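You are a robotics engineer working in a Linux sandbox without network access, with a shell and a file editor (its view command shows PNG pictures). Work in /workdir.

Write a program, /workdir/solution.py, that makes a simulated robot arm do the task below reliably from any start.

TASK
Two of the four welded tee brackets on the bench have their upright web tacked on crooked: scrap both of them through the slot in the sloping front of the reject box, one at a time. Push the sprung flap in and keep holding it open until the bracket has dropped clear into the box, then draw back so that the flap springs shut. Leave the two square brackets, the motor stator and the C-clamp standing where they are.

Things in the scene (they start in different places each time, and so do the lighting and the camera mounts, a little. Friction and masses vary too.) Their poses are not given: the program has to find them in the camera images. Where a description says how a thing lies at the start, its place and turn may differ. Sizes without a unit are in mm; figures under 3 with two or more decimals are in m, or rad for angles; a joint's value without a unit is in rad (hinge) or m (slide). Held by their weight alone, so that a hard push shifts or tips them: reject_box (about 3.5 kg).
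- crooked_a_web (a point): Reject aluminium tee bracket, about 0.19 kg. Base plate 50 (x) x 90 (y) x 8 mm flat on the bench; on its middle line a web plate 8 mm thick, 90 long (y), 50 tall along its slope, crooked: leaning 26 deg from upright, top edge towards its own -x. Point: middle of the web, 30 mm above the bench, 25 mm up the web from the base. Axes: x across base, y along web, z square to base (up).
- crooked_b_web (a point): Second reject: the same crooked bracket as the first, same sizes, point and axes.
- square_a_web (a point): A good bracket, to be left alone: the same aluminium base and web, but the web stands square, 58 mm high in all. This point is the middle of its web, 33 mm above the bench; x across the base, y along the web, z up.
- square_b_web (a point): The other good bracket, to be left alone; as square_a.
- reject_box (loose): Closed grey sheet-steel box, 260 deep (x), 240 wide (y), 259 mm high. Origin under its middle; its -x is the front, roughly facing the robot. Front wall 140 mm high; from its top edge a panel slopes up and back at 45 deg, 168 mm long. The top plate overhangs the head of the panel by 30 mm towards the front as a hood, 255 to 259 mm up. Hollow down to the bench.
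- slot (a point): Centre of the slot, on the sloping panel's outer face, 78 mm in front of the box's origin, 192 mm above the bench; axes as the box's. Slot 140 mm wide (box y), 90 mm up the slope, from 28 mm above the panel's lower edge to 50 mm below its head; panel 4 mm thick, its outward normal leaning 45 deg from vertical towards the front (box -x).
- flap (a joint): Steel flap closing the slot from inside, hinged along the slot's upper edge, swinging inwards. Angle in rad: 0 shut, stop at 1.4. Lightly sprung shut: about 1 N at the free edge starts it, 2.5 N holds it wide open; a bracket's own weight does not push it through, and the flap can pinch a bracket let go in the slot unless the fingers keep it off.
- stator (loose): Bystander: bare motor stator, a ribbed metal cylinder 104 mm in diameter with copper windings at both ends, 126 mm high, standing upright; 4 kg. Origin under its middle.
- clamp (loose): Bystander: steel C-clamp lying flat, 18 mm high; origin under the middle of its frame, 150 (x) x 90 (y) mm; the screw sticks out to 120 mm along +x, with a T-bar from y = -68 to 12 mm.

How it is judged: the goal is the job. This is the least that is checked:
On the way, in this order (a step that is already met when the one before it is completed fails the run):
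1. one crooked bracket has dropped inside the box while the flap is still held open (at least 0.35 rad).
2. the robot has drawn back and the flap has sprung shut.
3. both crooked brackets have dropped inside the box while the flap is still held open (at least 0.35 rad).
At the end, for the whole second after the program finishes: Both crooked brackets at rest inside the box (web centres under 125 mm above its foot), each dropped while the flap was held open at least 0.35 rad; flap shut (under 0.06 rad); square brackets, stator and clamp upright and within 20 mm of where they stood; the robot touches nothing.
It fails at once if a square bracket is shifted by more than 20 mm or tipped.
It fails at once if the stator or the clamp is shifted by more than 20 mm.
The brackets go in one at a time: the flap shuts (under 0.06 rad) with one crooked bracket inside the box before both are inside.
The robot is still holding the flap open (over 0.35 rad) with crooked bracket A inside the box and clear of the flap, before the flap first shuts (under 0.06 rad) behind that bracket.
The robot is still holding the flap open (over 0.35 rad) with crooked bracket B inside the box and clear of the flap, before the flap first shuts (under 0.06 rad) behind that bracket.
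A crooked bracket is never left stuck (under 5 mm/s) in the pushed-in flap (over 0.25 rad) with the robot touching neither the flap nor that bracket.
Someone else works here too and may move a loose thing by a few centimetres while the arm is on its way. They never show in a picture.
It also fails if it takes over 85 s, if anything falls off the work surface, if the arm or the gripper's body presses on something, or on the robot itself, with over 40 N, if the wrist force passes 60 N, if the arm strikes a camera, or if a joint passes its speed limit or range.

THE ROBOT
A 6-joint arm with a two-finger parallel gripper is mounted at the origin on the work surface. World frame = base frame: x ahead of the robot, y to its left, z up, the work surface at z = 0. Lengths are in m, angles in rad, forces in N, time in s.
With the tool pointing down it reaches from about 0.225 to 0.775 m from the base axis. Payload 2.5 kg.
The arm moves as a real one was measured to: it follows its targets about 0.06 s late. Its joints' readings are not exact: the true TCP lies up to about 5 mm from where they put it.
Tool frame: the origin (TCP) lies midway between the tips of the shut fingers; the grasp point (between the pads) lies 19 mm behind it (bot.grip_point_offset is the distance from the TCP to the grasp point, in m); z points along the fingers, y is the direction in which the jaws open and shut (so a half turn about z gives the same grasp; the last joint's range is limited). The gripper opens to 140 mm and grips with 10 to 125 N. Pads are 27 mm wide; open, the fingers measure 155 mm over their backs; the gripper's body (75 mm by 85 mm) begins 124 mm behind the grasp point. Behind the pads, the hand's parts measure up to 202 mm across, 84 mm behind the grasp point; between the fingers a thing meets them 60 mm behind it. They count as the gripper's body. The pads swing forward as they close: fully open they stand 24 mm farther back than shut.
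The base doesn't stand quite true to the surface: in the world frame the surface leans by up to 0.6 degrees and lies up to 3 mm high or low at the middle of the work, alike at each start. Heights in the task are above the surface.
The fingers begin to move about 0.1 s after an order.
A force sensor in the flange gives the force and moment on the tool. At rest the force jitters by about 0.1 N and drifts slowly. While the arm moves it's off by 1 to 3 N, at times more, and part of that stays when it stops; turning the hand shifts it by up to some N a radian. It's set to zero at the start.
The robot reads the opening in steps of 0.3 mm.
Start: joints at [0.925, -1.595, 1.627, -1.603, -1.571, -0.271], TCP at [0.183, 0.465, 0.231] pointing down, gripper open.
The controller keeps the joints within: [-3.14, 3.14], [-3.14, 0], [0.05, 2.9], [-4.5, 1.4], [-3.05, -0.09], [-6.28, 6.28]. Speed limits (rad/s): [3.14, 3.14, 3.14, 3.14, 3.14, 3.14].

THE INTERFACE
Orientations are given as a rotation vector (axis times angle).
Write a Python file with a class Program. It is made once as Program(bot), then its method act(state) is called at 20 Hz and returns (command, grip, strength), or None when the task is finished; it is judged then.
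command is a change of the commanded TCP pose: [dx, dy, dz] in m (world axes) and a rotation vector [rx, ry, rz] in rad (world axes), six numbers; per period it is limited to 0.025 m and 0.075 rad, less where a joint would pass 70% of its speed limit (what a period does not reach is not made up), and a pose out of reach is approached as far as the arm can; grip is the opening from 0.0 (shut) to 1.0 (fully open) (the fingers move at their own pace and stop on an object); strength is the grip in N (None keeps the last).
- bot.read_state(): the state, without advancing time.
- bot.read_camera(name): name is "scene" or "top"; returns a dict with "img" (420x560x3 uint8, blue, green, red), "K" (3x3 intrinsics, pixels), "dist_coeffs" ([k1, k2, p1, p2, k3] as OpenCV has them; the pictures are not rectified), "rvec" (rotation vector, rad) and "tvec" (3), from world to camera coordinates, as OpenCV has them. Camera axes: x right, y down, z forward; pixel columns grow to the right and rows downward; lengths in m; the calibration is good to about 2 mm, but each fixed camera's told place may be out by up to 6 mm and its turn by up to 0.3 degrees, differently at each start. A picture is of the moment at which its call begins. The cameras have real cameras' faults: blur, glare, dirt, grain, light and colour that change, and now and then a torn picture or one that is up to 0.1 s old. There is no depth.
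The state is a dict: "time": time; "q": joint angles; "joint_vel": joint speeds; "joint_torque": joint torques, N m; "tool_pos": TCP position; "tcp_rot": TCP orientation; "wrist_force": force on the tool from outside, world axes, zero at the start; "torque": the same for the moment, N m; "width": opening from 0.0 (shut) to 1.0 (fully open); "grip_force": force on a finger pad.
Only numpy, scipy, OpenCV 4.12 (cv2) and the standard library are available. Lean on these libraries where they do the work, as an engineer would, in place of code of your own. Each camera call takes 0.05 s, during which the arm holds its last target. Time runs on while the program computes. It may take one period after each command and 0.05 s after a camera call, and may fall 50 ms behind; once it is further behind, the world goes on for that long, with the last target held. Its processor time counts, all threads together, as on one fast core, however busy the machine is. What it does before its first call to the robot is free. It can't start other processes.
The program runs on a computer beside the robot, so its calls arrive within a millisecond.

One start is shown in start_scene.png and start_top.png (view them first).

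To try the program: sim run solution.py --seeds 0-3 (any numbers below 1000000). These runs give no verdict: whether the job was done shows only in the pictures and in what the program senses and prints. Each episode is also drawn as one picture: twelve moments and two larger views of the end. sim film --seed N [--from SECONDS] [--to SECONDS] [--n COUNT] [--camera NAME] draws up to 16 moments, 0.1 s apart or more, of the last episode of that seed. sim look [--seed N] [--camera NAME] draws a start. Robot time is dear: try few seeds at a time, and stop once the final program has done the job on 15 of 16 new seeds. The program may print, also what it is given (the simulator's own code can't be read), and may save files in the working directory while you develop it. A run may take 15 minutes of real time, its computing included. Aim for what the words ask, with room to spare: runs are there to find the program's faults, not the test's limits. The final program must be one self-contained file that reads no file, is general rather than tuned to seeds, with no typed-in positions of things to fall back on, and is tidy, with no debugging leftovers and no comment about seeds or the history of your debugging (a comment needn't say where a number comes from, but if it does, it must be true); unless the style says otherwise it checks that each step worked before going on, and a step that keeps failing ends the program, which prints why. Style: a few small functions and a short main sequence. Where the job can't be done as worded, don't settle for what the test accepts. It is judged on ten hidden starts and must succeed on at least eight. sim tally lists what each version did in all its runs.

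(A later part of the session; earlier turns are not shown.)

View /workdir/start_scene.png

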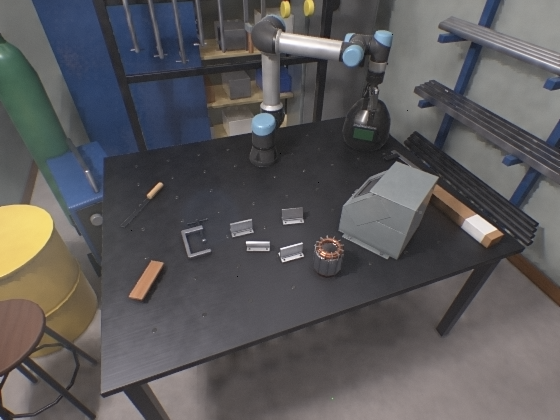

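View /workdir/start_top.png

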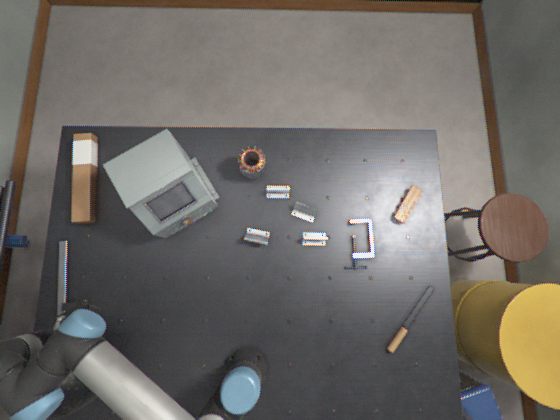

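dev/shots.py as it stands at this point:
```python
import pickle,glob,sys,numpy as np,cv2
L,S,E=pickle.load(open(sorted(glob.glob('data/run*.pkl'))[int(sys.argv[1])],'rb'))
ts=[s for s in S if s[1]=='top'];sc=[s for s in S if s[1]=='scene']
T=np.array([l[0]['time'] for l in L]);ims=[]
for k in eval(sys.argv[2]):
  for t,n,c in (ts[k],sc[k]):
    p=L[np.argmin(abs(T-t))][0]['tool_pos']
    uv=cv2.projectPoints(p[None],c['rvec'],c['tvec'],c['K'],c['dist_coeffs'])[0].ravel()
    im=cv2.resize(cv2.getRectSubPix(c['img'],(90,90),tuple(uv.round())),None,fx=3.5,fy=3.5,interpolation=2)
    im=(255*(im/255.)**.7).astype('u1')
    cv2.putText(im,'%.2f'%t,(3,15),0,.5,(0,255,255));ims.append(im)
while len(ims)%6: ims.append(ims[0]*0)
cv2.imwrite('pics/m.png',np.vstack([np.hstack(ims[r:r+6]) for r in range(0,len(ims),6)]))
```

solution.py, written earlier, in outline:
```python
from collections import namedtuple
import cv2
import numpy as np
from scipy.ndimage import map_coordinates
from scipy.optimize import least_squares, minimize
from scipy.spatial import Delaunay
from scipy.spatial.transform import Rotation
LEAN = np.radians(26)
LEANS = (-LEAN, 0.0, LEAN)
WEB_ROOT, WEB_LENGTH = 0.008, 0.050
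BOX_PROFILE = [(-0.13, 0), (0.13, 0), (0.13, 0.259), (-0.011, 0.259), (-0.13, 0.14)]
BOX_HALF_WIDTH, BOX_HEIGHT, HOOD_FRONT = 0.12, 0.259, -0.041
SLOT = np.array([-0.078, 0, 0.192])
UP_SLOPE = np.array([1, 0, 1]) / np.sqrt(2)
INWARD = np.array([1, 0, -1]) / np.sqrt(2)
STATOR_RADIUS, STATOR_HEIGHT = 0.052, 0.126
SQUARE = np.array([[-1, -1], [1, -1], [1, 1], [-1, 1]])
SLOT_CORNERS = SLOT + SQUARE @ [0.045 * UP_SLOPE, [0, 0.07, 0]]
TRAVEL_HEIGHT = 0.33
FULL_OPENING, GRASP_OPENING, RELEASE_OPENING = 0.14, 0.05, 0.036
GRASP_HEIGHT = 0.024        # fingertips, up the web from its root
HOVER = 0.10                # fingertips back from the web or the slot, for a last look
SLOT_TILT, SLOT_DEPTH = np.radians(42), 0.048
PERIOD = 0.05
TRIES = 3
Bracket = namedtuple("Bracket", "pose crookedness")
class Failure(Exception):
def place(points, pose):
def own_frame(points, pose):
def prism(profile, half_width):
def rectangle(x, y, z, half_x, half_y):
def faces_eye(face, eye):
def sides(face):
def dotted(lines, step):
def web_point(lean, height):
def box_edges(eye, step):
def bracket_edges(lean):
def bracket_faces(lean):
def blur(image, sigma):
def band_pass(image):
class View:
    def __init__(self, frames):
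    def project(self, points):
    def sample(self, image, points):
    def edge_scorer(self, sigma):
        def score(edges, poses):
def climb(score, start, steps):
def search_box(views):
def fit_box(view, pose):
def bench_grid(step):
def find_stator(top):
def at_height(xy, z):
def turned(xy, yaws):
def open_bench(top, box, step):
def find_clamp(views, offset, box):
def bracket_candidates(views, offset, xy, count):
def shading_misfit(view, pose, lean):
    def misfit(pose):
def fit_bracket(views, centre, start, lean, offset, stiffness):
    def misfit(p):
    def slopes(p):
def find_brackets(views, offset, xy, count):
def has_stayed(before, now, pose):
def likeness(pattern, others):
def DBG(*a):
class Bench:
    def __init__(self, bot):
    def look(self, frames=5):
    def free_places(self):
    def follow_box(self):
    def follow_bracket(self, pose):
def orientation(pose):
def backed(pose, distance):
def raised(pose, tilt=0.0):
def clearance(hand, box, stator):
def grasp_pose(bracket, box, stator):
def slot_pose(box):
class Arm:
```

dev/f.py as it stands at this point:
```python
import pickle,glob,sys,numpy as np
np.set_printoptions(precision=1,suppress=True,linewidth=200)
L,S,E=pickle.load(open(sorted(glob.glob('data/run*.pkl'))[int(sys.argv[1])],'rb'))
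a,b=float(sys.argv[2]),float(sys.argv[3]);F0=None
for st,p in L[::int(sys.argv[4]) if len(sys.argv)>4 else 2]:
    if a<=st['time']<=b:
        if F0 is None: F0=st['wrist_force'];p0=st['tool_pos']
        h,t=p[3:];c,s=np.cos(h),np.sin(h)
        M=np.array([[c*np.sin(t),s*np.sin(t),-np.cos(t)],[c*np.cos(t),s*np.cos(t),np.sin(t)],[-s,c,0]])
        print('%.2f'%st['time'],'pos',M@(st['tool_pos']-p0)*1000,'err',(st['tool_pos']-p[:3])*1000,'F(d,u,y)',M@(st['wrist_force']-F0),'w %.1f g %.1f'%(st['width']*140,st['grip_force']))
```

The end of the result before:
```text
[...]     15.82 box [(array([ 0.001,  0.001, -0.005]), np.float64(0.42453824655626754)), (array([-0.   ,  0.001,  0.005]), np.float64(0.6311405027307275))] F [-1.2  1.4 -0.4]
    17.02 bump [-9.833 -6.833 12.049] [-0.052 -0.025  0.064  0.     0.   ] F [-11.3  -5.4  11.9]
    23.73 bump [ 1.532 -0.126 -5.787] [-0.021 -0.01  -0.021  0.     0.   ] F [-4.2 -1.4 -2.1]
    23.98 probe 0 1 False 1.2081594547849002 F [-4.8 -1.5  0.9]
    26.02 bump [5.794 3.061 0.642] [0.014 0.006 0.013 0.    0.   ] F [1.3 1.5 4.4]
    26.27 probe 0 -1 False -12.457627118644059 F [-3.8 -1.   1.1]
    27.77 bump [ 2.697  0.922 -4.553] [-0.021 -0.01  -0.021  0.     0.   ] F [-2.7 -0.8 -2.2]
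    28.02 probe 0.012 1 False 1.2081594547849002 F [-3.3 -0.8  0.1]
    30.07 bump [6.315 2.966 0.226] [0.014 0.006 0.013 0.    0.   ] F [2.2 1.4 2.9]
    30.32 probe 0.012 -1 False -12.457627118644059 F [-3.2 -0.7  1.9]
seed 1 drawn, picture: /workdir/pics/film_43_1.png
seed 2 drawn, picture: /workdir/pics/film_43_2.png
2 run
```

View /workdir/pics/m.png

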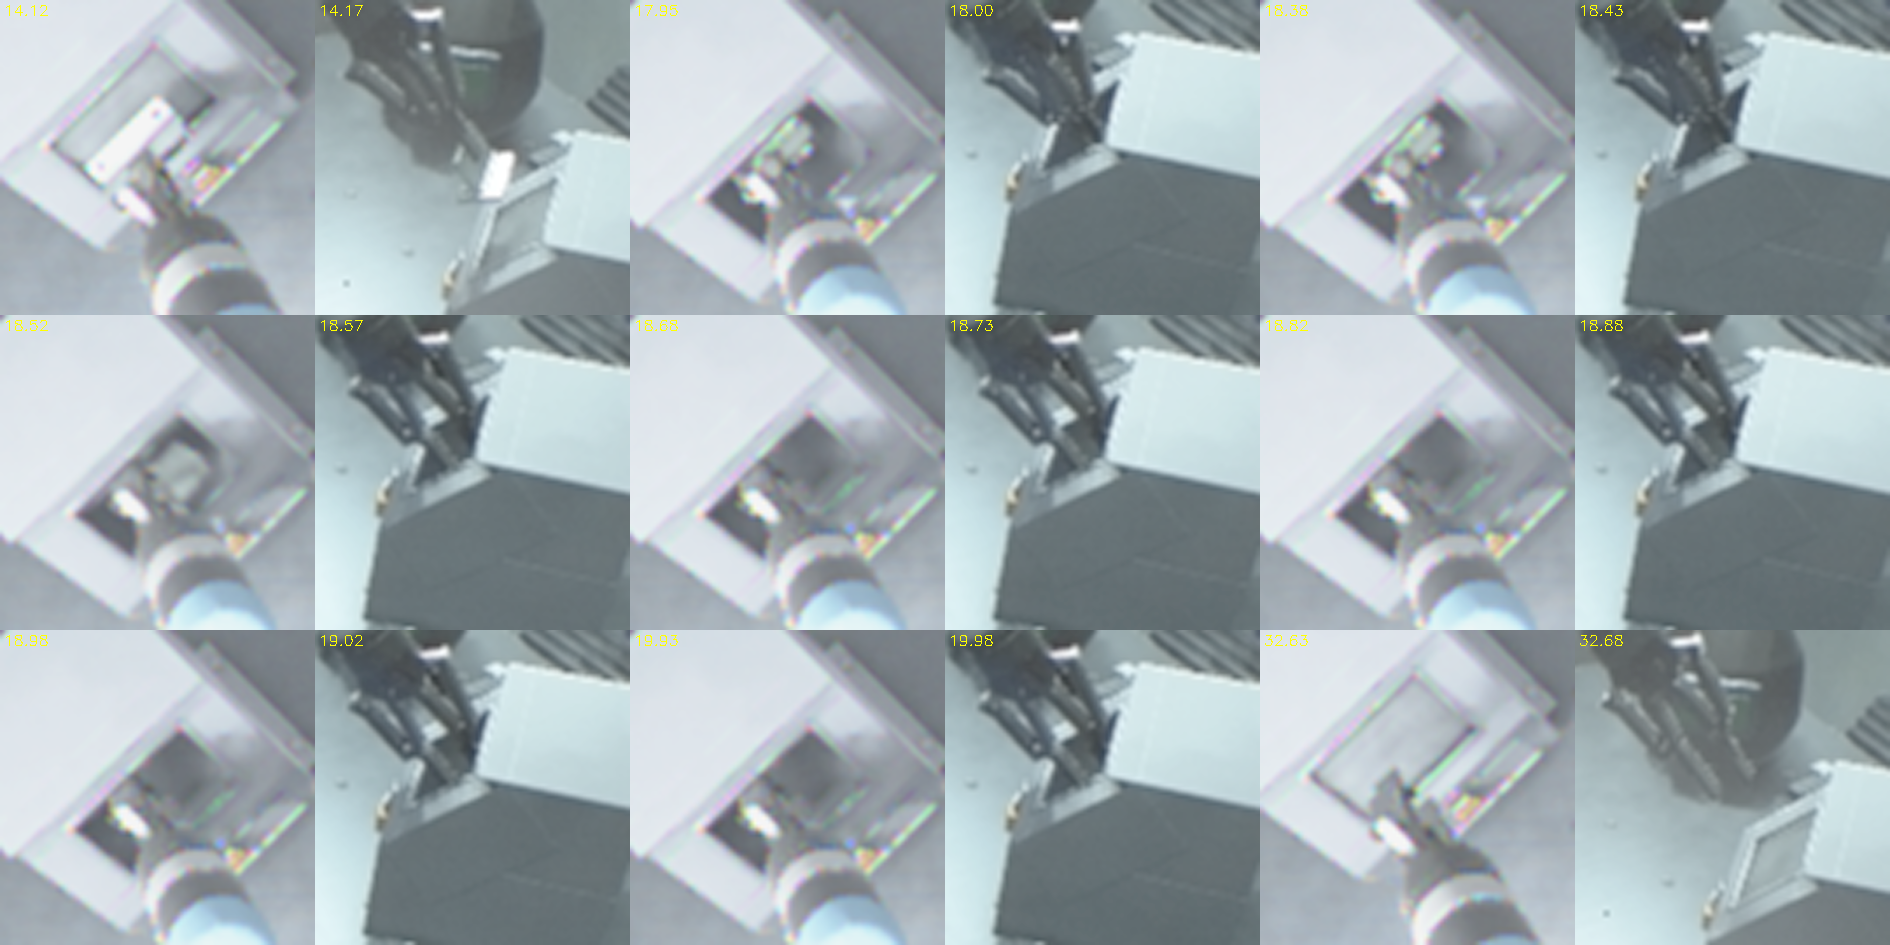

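```bash
cd /workdir; python3 dev/f.py -1 20.2 29.5 3; python3 dev/f.py -2 5.5 11 3;  python3 dev/shots.py -2 "[6,12,17,24,-1]"
```

View /workdir/pics/m.png

```text
20.38 pos [0. 0. 0.] err [-0.4 -0.3 -0.9] F(d,u,y) [0. 0. 0.] w 35.9 g 2.0
20.53 pos [0. 0. 0.] err [-0.4 -0.3 -0.9] F(d,u,y) [-0.  -0.6  0.2] w 35.9 g 2.0
20.68 pos [0. 0. 0.] err [-0.4 -0.3 -0.9] F(d,u,y) [-0.1 -0.2  0.1] w 35.9 g 2.0
20.83 pos [-0.  0.  0.] err [-0.4 -0.3 -0.9] F(d,u,y) [-0.2 -0.6 -0. ] w 35.9 g 2.0
20.98 pos [0. 0. 0.] err [-0.4 -0.3 -0.9] F(d,u,y) [-0.2 -0.3  0.3] w 35.9 g 2.0
21.13 pos [0.  0.1 0. ] err [-0.5 -0.4 -1.1] F(d,u,y) [ 0.3 -0.7  0.2] w 35.9 g 2.0
21.28 pos [0.1 0.9 0. ] err [-0.8 -0.7 -1.6] F(d,u,y) [ 2.3 -1.1 -0.1] w 35.9 g 2.1
21.43 pos [0.1 2.6 0. ] err [-0.8 -0.7 -1.7] F(d,u,y) [ 1.5 -1.   0.2] w 35.9 g 2.1
21.58 pos [0.2 4.3 0. ] err [-0.8 -0.7 -1.7] F(d,u,y) [ 2.4 -0.8 -0.2] w 35.9 g 2.2
21.73 pos [0.2 6.1 0. ] err [-0.9 -0.7 -1.8] F(d,u,y) [ 1.9 -1.1 -0.1] w 35.9 g 2.2
21.88 pos [0.2 7.9 0. ] err [-0.9 -0.7 -1.8] F(d,u,y) [ 2.7 -1.1  0.4] w 35.9 g 2.3
22.03 pos [0.2 9.6 0.1] err [-0.9 -0.7 -1.8] F(d,u,y) [ 3.9 -1.9  0.3] w 35.9 g 2.3
22.18 pos [ 0.3 11.3  0.1] err [-0.9 -0.7 -1.9] F(d,u,y) [ 3.5 -1.2  0.5] w 35.9 g 2.4
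22.33 pos [ 0.5 12.4  0.1] err [-0.9 -0.7 -2.1] F(d,u,y) [ 2.7 -5.8  0.3] w 35.9 g 4.9
22.48 pos [ 0.3 12.   0. ] err [-0.2 -0.1 -1.1] F(d,u,y) [ 2.9 -0.7 -0.3] w 35.9 g 2.4
22.63 pos [ 0.2 10.9  0. ] err [-0.3 -0.2 -1.1] F(d,u,y) [ 1.2 -0.6  0.7] w 35.9 g 2.4
22.78 pos [0.  9.1 0. ] err [0.5 0.6 0.1] F(d,u,y) [-2.1  1.1  0.4] w 35.9 g 2.3
22.93 pos [-0.4  4.9 -0.1] err [0.9 0.9 1.1] F(d,u,y) [-6.   3.3  1. ] w 35.9 g 2.2
23.08 pos [-0.5  1.4 -0.2] err [0.2 0.1 0.3] F(d,u,y) [-5.8  3.   1.7] w 35.9 g 2.1
23.23 pos [-0.5  1.  -0.2] err [ 0.  -0.2  0.1] F(d,u,y) [-6.4  3.   0.9] w 35.9 g 2.1
23.38 pos [-0.5  1.  -0.2] err [ 0.  -0.2  0.1] F(d,u,y) [-6.3  3.2  1. ] w 35.9 g 2.1
23.53 pos [-0.5  0.9 -0.2] err [ 0.1 -0.1  0.1] F(d,u,y) [-6.3  2.9  1. ] w 35.9 g 2.1
23.68 pos [-0.5  0.3 -0.2] err [0.3 0.1 0.5] F(d,u,y) [-5.7  3.   0.9] w 35.9 g 2.0
23.83 pos [-0.5 -1.3 -0.2] err [0.4 0.2 0.6] F(d,u,y) [-6.2  3.  -0.7] w 35.9 g 2.0
23.98 pos [-0.5 -3.  -0.2] err [0.4 0.2 0.6] F(d,u,y) [-5.2  3.7  0.9] w 35.9 g 1.9
24.13 pos [-0.5 -4.8 -0.2] err [0.4 0.2 0.6] F(d,u,y) [-6.1  2.8  0.8] w 35.9 g 1.9
24.28 pos [-0.5 -6.6 -0.2] err [0.4 0.2 0.6] F(d,u,y) [-6.   3.6  0.5] w 35.9 g 1.8
24.43 pos [-0.5 -8.3 -0.2] err [0.4 0.2 0.6] F(d,u,y) [-5.6  3.1  1. ] w 35.9 g 1.7
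24.58 pos [ -0.5 -10.1  -0.2] err [0.4 0.3 0.6] F(d,u,y) [-4.5  3.8  0.4] w 35.9 g 1.7
24.73 pos [ -0.5 -11.8  -0.2] err [0.4 0.3 0.6] F(d,u,y) [-4.8  4.3  0.5] w 35.9 g 1.6
24.88 pos [ -0.5 -13.6  -0.2] err [0.5 0.3 0.7] F(d,u,y) [-5.4  4.  -0.2] w 35.9 g 1.6
25.03 pos [ -0.7 -14.5  -0.1] err [0.5 0.4 1. ] F(d,u,y) [ 3.6 12.6 -1.3] w 35.9 g 6.5
25.18 pos [ -0.5 -14.2  -0.1] err [-0.2 -0.3 -0.1] F(d,u,y) [-4.4  4.2  0.4] w 35.9 g 1.7
25.33 pos [ -0.3 -13.5  -0.1] err [-0.3 -0.4 -0.2] F(d,u,y) [-2.7  2.9  0.3] w 35.9 g 1.6
25.48 pos [  1.  -11.8  -0.1] err [-1.2 -1.3 -0.2] F(d,u,y) [-4.1  2.4  0.5] w 35.9 g 1.7
25.63 pos [ 4.1 -7.6 -0.2] err [-1.4 -1.6  0.1] F(d,u,y) [-5.9  2.4 -0.3] w 35.9 g 1.8
25.78 pos [ 7.8 -3.4 -0.2] err [-1.4 -1.6  0. ] F(d,u,y) [-5.5  2.6  0.6] w 35.9 g 1.8
25.93 pos [10.7 -0.  -0.2] err [-0.6 -0.8  0. ] F(d,u,y) [-5.   2.9  0.5] w 35.9 g 1.8
26.08 pos [11.6  0.9 -0.2] err [-0.  -0.2 -0. ] F(d,u,y) [-5.4  2.  -0.8] w 35.9 g 1.8
26.23 pos [11.6  0.9 -0.1] err [-0.  -0.1 -0. ] F(d,u,y) [-5.3  1.8 -0.8] w 35.9 g 1.7
26.38 pos [11.6  0.9 -0.1] err [-0.  -0.1 -0. ] F(d,u,y) [-5.5  1.9 -0.1] w 35.9 g 1.8
26.53 pos [11.6  1.2 -0.1] err [-0.2 -0.4 -0.3] F(d,u,y) [-4.7  0.8 -0.5] w 35.9 g 1.8
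26.68 pos [11.7  2.2 -0.1] err [-0.5 -0.6 -0.9] F(d,u,y) [-2.1  1.2 -0.5] w 35.9 g 1.8
26.83 pos [11.9  3.5 -0.1] err [-0.4 -0.4 -0.9] F(d,u,y) [ 0.6  0.4 -0.4] w 35.9 g 1.8
26.98 pos [11.9  2.8 -0.2] err [ 0.2  0.  -0.2] F(d,u,y) [-2.   0.7 -0.2] w 35.9 g 1.8
27.13 pos [11.7  1.8 -0.2] err [ 0.  -0.2 -0.2] F(d,u,y) [-3.7  1.5 -0.8] w 35.9 g 1.8
27.28 pos [11.6  1.3 -0.2] err [ 0.1 -0.1  0. ] F(d,u,y) [-4.7  1.4 -0.3] w 35.9 g 1.8
27.43 pos [11.6  0.9 -0.2] err [ 0.  -0.2 -0. ] F(d,u,y) [-5.   1.9  0.1] w 35.9 g 1.8
27.58 pos [11.5  0.9 -0.2] err [ 0.  -0.2 -0. ] F(d,u,y) [-5.   1.9  0.1] w 35.9 g 1.8
27.73 pos [11.6  0.9 -0.2] err [ 0.  -0.2 -0. ] F(d,u,y) [-4.9  1.7  0.1] w 35.9 g 1.7
27.88 pos [11.5  0.6 -0.2] err [0.2 0.  0.3] F(d,u,y) [-4.5  2.3 -0. ] w 35.9 g 1.7
28.03 pos [11.5 -0.8 -0.2] err [0.4 0.2 0.5] F(d,u,y) [-4.8  2.9 -0. ] w 35.9 g 1.7
28.18 pos [11.5 -2.5 -0.2] err [0.4 0.2 0.5] F(d,u,y) [-4.5  2.9  0.1] w 35.9 g 1.7
28.33 pos [11.5 -4.3 -0.2] err [0.4 0.2 0.5] F(d,u,y) [-4.5  2.8 -0.9] w 35.9 g 1.6
28.48 pos [11.5 -6.1 -0.2] err [0.4 0.2 0.5] F(d,u,y) [-5.3  3.2 -0.3] w 35.9 g 1.6
28.63 pos [11.5 -7.8 -0.2] err [0.4 0.2 0.5] F(d,u,y) [-4.7  2.7  0.2] w 35.9 g 1.5
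28.78 pos [11.5 -9.6 -0.2] err [0.4 0.2 0.5] F(d,u,y) [-4.4  3.8 -0.4] w 35.9 g 1.5
28.93 pos [ 11.5 -11.3  -0.2] err [0.4 0.3 0.5] F(d,u,y) [-3.9  3.5  0.5] w 35.9 g 1.5
29.08 pos [ 11.5 -13.1  -0.1] err [0.4 0.3 0.6] F(d,u,y) [-4.   4.3  0. ] w 35.9 g 1.4
29.23 pos [ 11.4 -14.4  -0.1] err [0.3 0.2 0.6] F(d,u,y) [ 2.   9.7 -0.7] w 35.9 g 4.9
29.38 pos [ 11.6 -13.9  -0.1] err [-0.3 -0.4 -0.4] F(d,u,y) [-3.2  3.   0.7] w 35.9 g 1.4
5.60 pos [0. 0. 0.] err [-13.   15.4   0.1] F(d,u,y) [0. 0. 0.] w 49.9 g 0.0
5.75 pos [-0.  14.  51.7] err [-13.   15.4   0.1] F(d,u,y) [1.5 1.8 2.2] w 49.9 g 0.0
5.90 pos [ -0.    7.6 106.9] err [-13.   15.4   0.1] F(d,u,y) [0.7 2.4 2.6] w 49.9 g 0.0
6.05 pos [ -0.  -19.4 159.6] err [-13.   15.3   0.1] F(d,u,y) [-1.5  2.9 -0.9] w 49.9 g 0.0
6.20 pos [ -0.1 -66.1 204. ] err [-13.   15.3   0.1] F(d,u,y) [ 2.  -0.8  0.4] w 49.9 g 0.0
6.35 pos [  -0.1 -129.3  234.7] err [-12.6  14.9   0.2] F(d,u,y) [ 1.   0.4 -2.1] w 49.9 g 0.0
6.50 pos [   0.5 -181.4  253.8] err [-5.6  6.3 -0.4] F(d,u,y) [ 0.8 -0.5  3.8] w 49.9 g 0.0
6.65 pos [   0.6 -191.8  261.3] err [ 0.  -0.3  0. ] F(d,u,y) [1.3 0.7 0.9] w 49.9 g 0.0
6.80 pos [   3.6 -192.2  261.2] err [ 0.2 -0.2 12.5] F(d,u,y) [-1.6 -0.8  0.1] w 49.9 g 0.0
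6.95 pos [  31.6 -196.7  261.1] err [ 0.2 -0.1 21.6] F(d,u,y) [-0.9  0.1  0.6] w 49.9 g 0.0
7.10 pos [  70.7 -209.3  261. ] err [ 0.1 -0.  21.1] F(d,u,y) [-0.4  0.2  0.1] w 49.9 g 0.0
7.25 pos [ 107.5 -228.8  261. ] err [ 0.1  0.  18.2] F(d,u,y) [0.3 0.8 1.5] w 49.9 g 0.0
7.40 pos [ 135.1 -242.6  260.7] err [-0.3  0.2  3.4] F(d,u,y) [ 3.2 -1.   0.4] w 49.9 g 0.0
7.55 pos [ 139.3 -244.3  260.9] err [ 0.1  0.1 -0.2] F(d,u,y) [0.7 0.7 0.9] w 49.9 g 0.0
7.70 pos [ 141.9 -244.3  261. ] err [0.9 0.  2.5] F(d,u,y) [ 1.  -0.3  0.7] w 49.9 g 0.0
7.85 pos [ 149.9 -244.2  261. ] err [1.  0.1 3.2] F(d,u,y) [1.1 0.9 1.3] w 49.9 g 0.0
8.00 pos [ 158.8 -244.2  261. ] err [1.  0.1 3.2] F(d,u,y) [-0.2 -0.1  1.1] w 49.9 g 0.0
8.15 pos [ 167.6 -244.2  261. ] err [1.  0.1 3.2] F(d,u,y) [0.1 0.1 1.7] w 49.9 g 0.0
8.30 pos [ 176.5 -244.2  261. ] err [1.  0.1 3.1] F(d,u,y) [ 0.7  0.1 -0.2] w 49.9 g 0.0
8.45 pos [ 185.3 -244.2  261. ] err [1.  0.1 3.2] F(d,u,y) [ 0.6 -1.6  1.8] w 49.9 g 0.0
8.60 pos [ 194.1 -244.2  261. ] err [1.  0.1 3.2] F(d,u,y) [ 1.  -0.9  1.2] w 49.9 g 0.0
8.75 pos [ 202.9 -244.2  261. ] err [1.  0.1 3.1] F(d,u,y) [ 1.5 -1.2  1.3] w 49.9 g 0.0
8.90 pos [ 211.7 -244.2  261. ] err [1.  0.1 3.2] F(d,u,y) [ 0.4 -0.9  0.5] w 49.9 g 0.0
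9.05 pos [ 220.6 -244.2  261. ] err [1.  0.1 3.2] F(d,u,y) [0.2 0.2 1.3] w 49.9 g 0.0
9.20 pos [ 229.4 -244.2  261. ] err [1.  0.1 3.1] F(d,u,y) [ 1.8 -0.5  0.6] w 49.9 g 0.0
9.35 pos [ 236.6 -244.1  260.9] err [0.3 0.1 1.3] F(d,u,y) [-0.1 -0.4  0.3] w 49.9 g 0.0
9.50 pos [ 238.6 -244.2  260.9] err [-0.1  0.  -0. ] F(d,u,y) [0.5 0.2 1.1] w 49.9 g 0.0
9.65 pos [ 238.6 -244.3  261. ] err [ 0.1  0.  -0. ] F(d,u,y) [1.  0.1 1.3] w 27.7 g 0.3
9.80 pos [ 237.7 -243.8  261. ] err [-0.1 -0.   1. ] F(d,u,y) [-12.8   7.7  -0.1] w 8.2 g 38.0
9.95 pos [ 237.5 -243.7  261. ] err [-0.4 -0.   0.6] F(d,u,y) [-11.2   7.6  -0.4] w 8.2 g 37.9
10.10 pos [ 229.3 -243.8  260.8] err [ -3.6  -0.1 -10.1] F(d,u,y) [ 5.7 -1.5  1.9] w 6.3 g 39.0
10.25 pos [ 191.1 -244.1  260.9] err [ -5.6  -0.3 -17.8] F(d,u,y) [ 2.4 -0.1  3. ] w 6.3 g 39.0
10.40 pos [ 149.5 -244.6  261.1] err [-1.9 -0.3 -7.4] F(d,u,y) [0.2 0.3 0.8] w 6.3 g 39.1
10.55 pos [ 138.6 -244.3  261. ] err [ 0.2 -0.  -0.5] F(d,u,y) [ 2.4 -0.5  0.8] w 6.3 g 39.1
10.70 pos [ 137.5 -236.7  260.8] err [ -0.3   0.2 -12.9] F(d,u,y) [ 5.5 -3.4 -1.2] w 6.3 g 39.1
10.85 pos [ 112.8 -217.4  260.8] err [ -0.1   0.1 -21.8] F(d,u,y) [2.9 0.4 1.7] w 6.3 g 39.1
11.00 pos [  74.  -201.3  260.9] err [  0.1   0.  -21.1] F(d,u,y) [3.  0.1 0.8] w 6.3 g 39.1
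```

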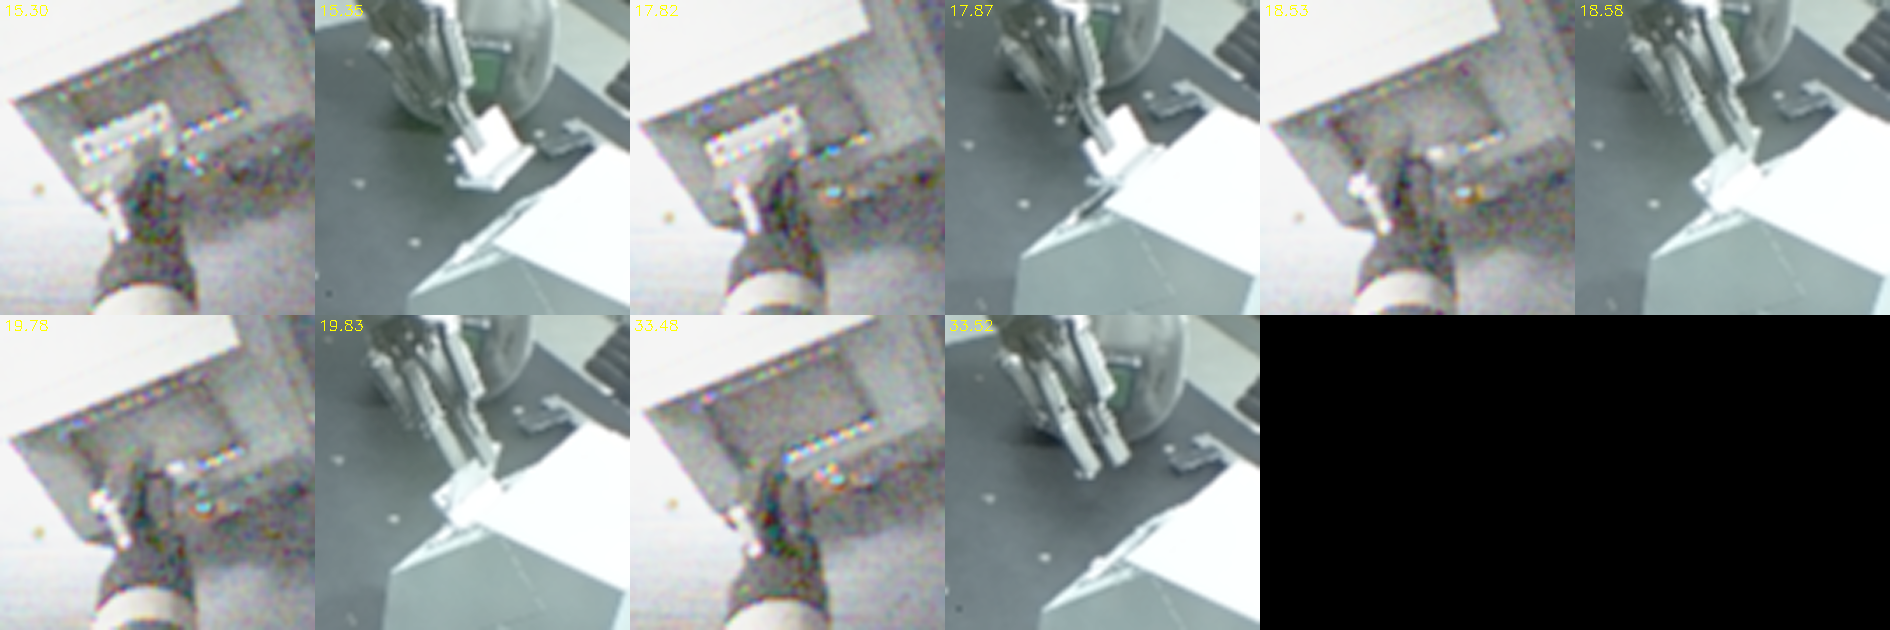

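```bash
cd /workdir; cat > dev/th.py <<'E'
import sys,pickle,glob; sys.path.insert(0,'.')
from solution import *
np.set_printoptions(precision=1,suppress=True,linewidth=200)
ims=[]
for f in sorted(glob.glob('data/run*.pkl')):
    L,S,E=pickle.load(open(f,'rb'));T=np.array([l[0]['time'] for l in L])
    v0=[View([s[2] for s in S[:10] if s[1]==n]) for n in ('top','scene')]
    p=search_box(v0); b,b2=(fit_box(v,p)[0] for v in v0); off=(b2-b)*[1,1,0]
    for t,e in E:
        if e!='box': continue
        sh=[s for s in S if s[0]<t][-6:]
        vs=[View([s[2] for s in sh if s[1]==n]) for n in ('top','scene')]
        hand=L[np.argmin(abs(T-sh[0][0]))][1]
        turn=Rotation.from_euler('y',LEAN-hand[4])
        ed=bracket_edges(LEAN)
        ed=np.c_[turn.apply(ed[:,:3]-web_point(LEAN,GRASP_HEIGHT)),turn.apply(ed[:,3:])]
        xy=np.mgrid[-.018:.0181:.002,-.04:.0401:.002].reshape(2,-1).T
        poses=np.c_[place(at_height(xy,0),hand[[0,1,3]])[:,:2],np.full(len(xy),hand[3])]-.4*off
        zs=np.arange(-.014,.0141,.002)
        sc=[v.edge_scorer(.7) for v in vs]
        s=np.array([[f(ed+[0,0,hand[2]+z,0,0,0],poses+o) for z in zs] for f,o in zip(sc,(0,off))])
        tot=s.sum(0);iz,i=np.unravel_index(tot.argmax(),tot.shape)
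        d=np.r_[xy[i],zs[iz]]
        far=abs(xy[:,1]-d[1])>.01
        print(d*1000,'u %.1f d %.1f'%(d@UP_SLOPE*1000,d@INWARD*1000),(s[:,iz,i]*100),'second %.0f'%(tot[:,far].max()*100),'single y',[xy[x.max(0).argmax(),1].round(3) for x in s])
        for v,o in zip(vs,(0,off)):
            c=v.project(hand[:3]).round()
            im=cv2.cvtColor(cv2.resize(cv2.getRectSubPix(v.grey,(71,71),tuple(c)),None,fx=3.,fy=3.,interpolation=2).clip(0,255).astype('u1'),8)
            for q in v.project(place(ed[:,:3]+[0,0,hand[2]+zs[iz]],poses[i]+o)): cv2.circle(im,tuple(((q-c+35.5)*3).astype(int)),1,(0,0,255),-1)
            ims.append(im)
ims=ims[-56:]
while len(ims)%8: ims.append(ims[0]*0)
cv2.imwrite('pics/m.png',np.vstack([np.hstack(ims[r:r+8]) for r in range(0,len(ims),8)]))
E
python3 dev/th.py
```

View /workdir/pics/m.png

```text
[ 0. 10.  0.] u 0.0 d 0.0 [38.2 42. ] second 65 single y [np.float64(0.006), np.float64(-0.012)]
[0. 6. 4.] u 2.8 d -2.8 [38.7 41.9] second 61 single y [np.float64(0.006), np.float64(-0.01)]
[ 4. 28. -2.] u 1.4 d 4.2 [37.9 44.8] second 61 single y [np.float64(0.024), np.float64(0.004)]
[4. 4. 2.] u 4.2 d 1.4 [37.7 21.4] second 49 single y [np.float64(0.004), np.float64(-0.022)]
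```

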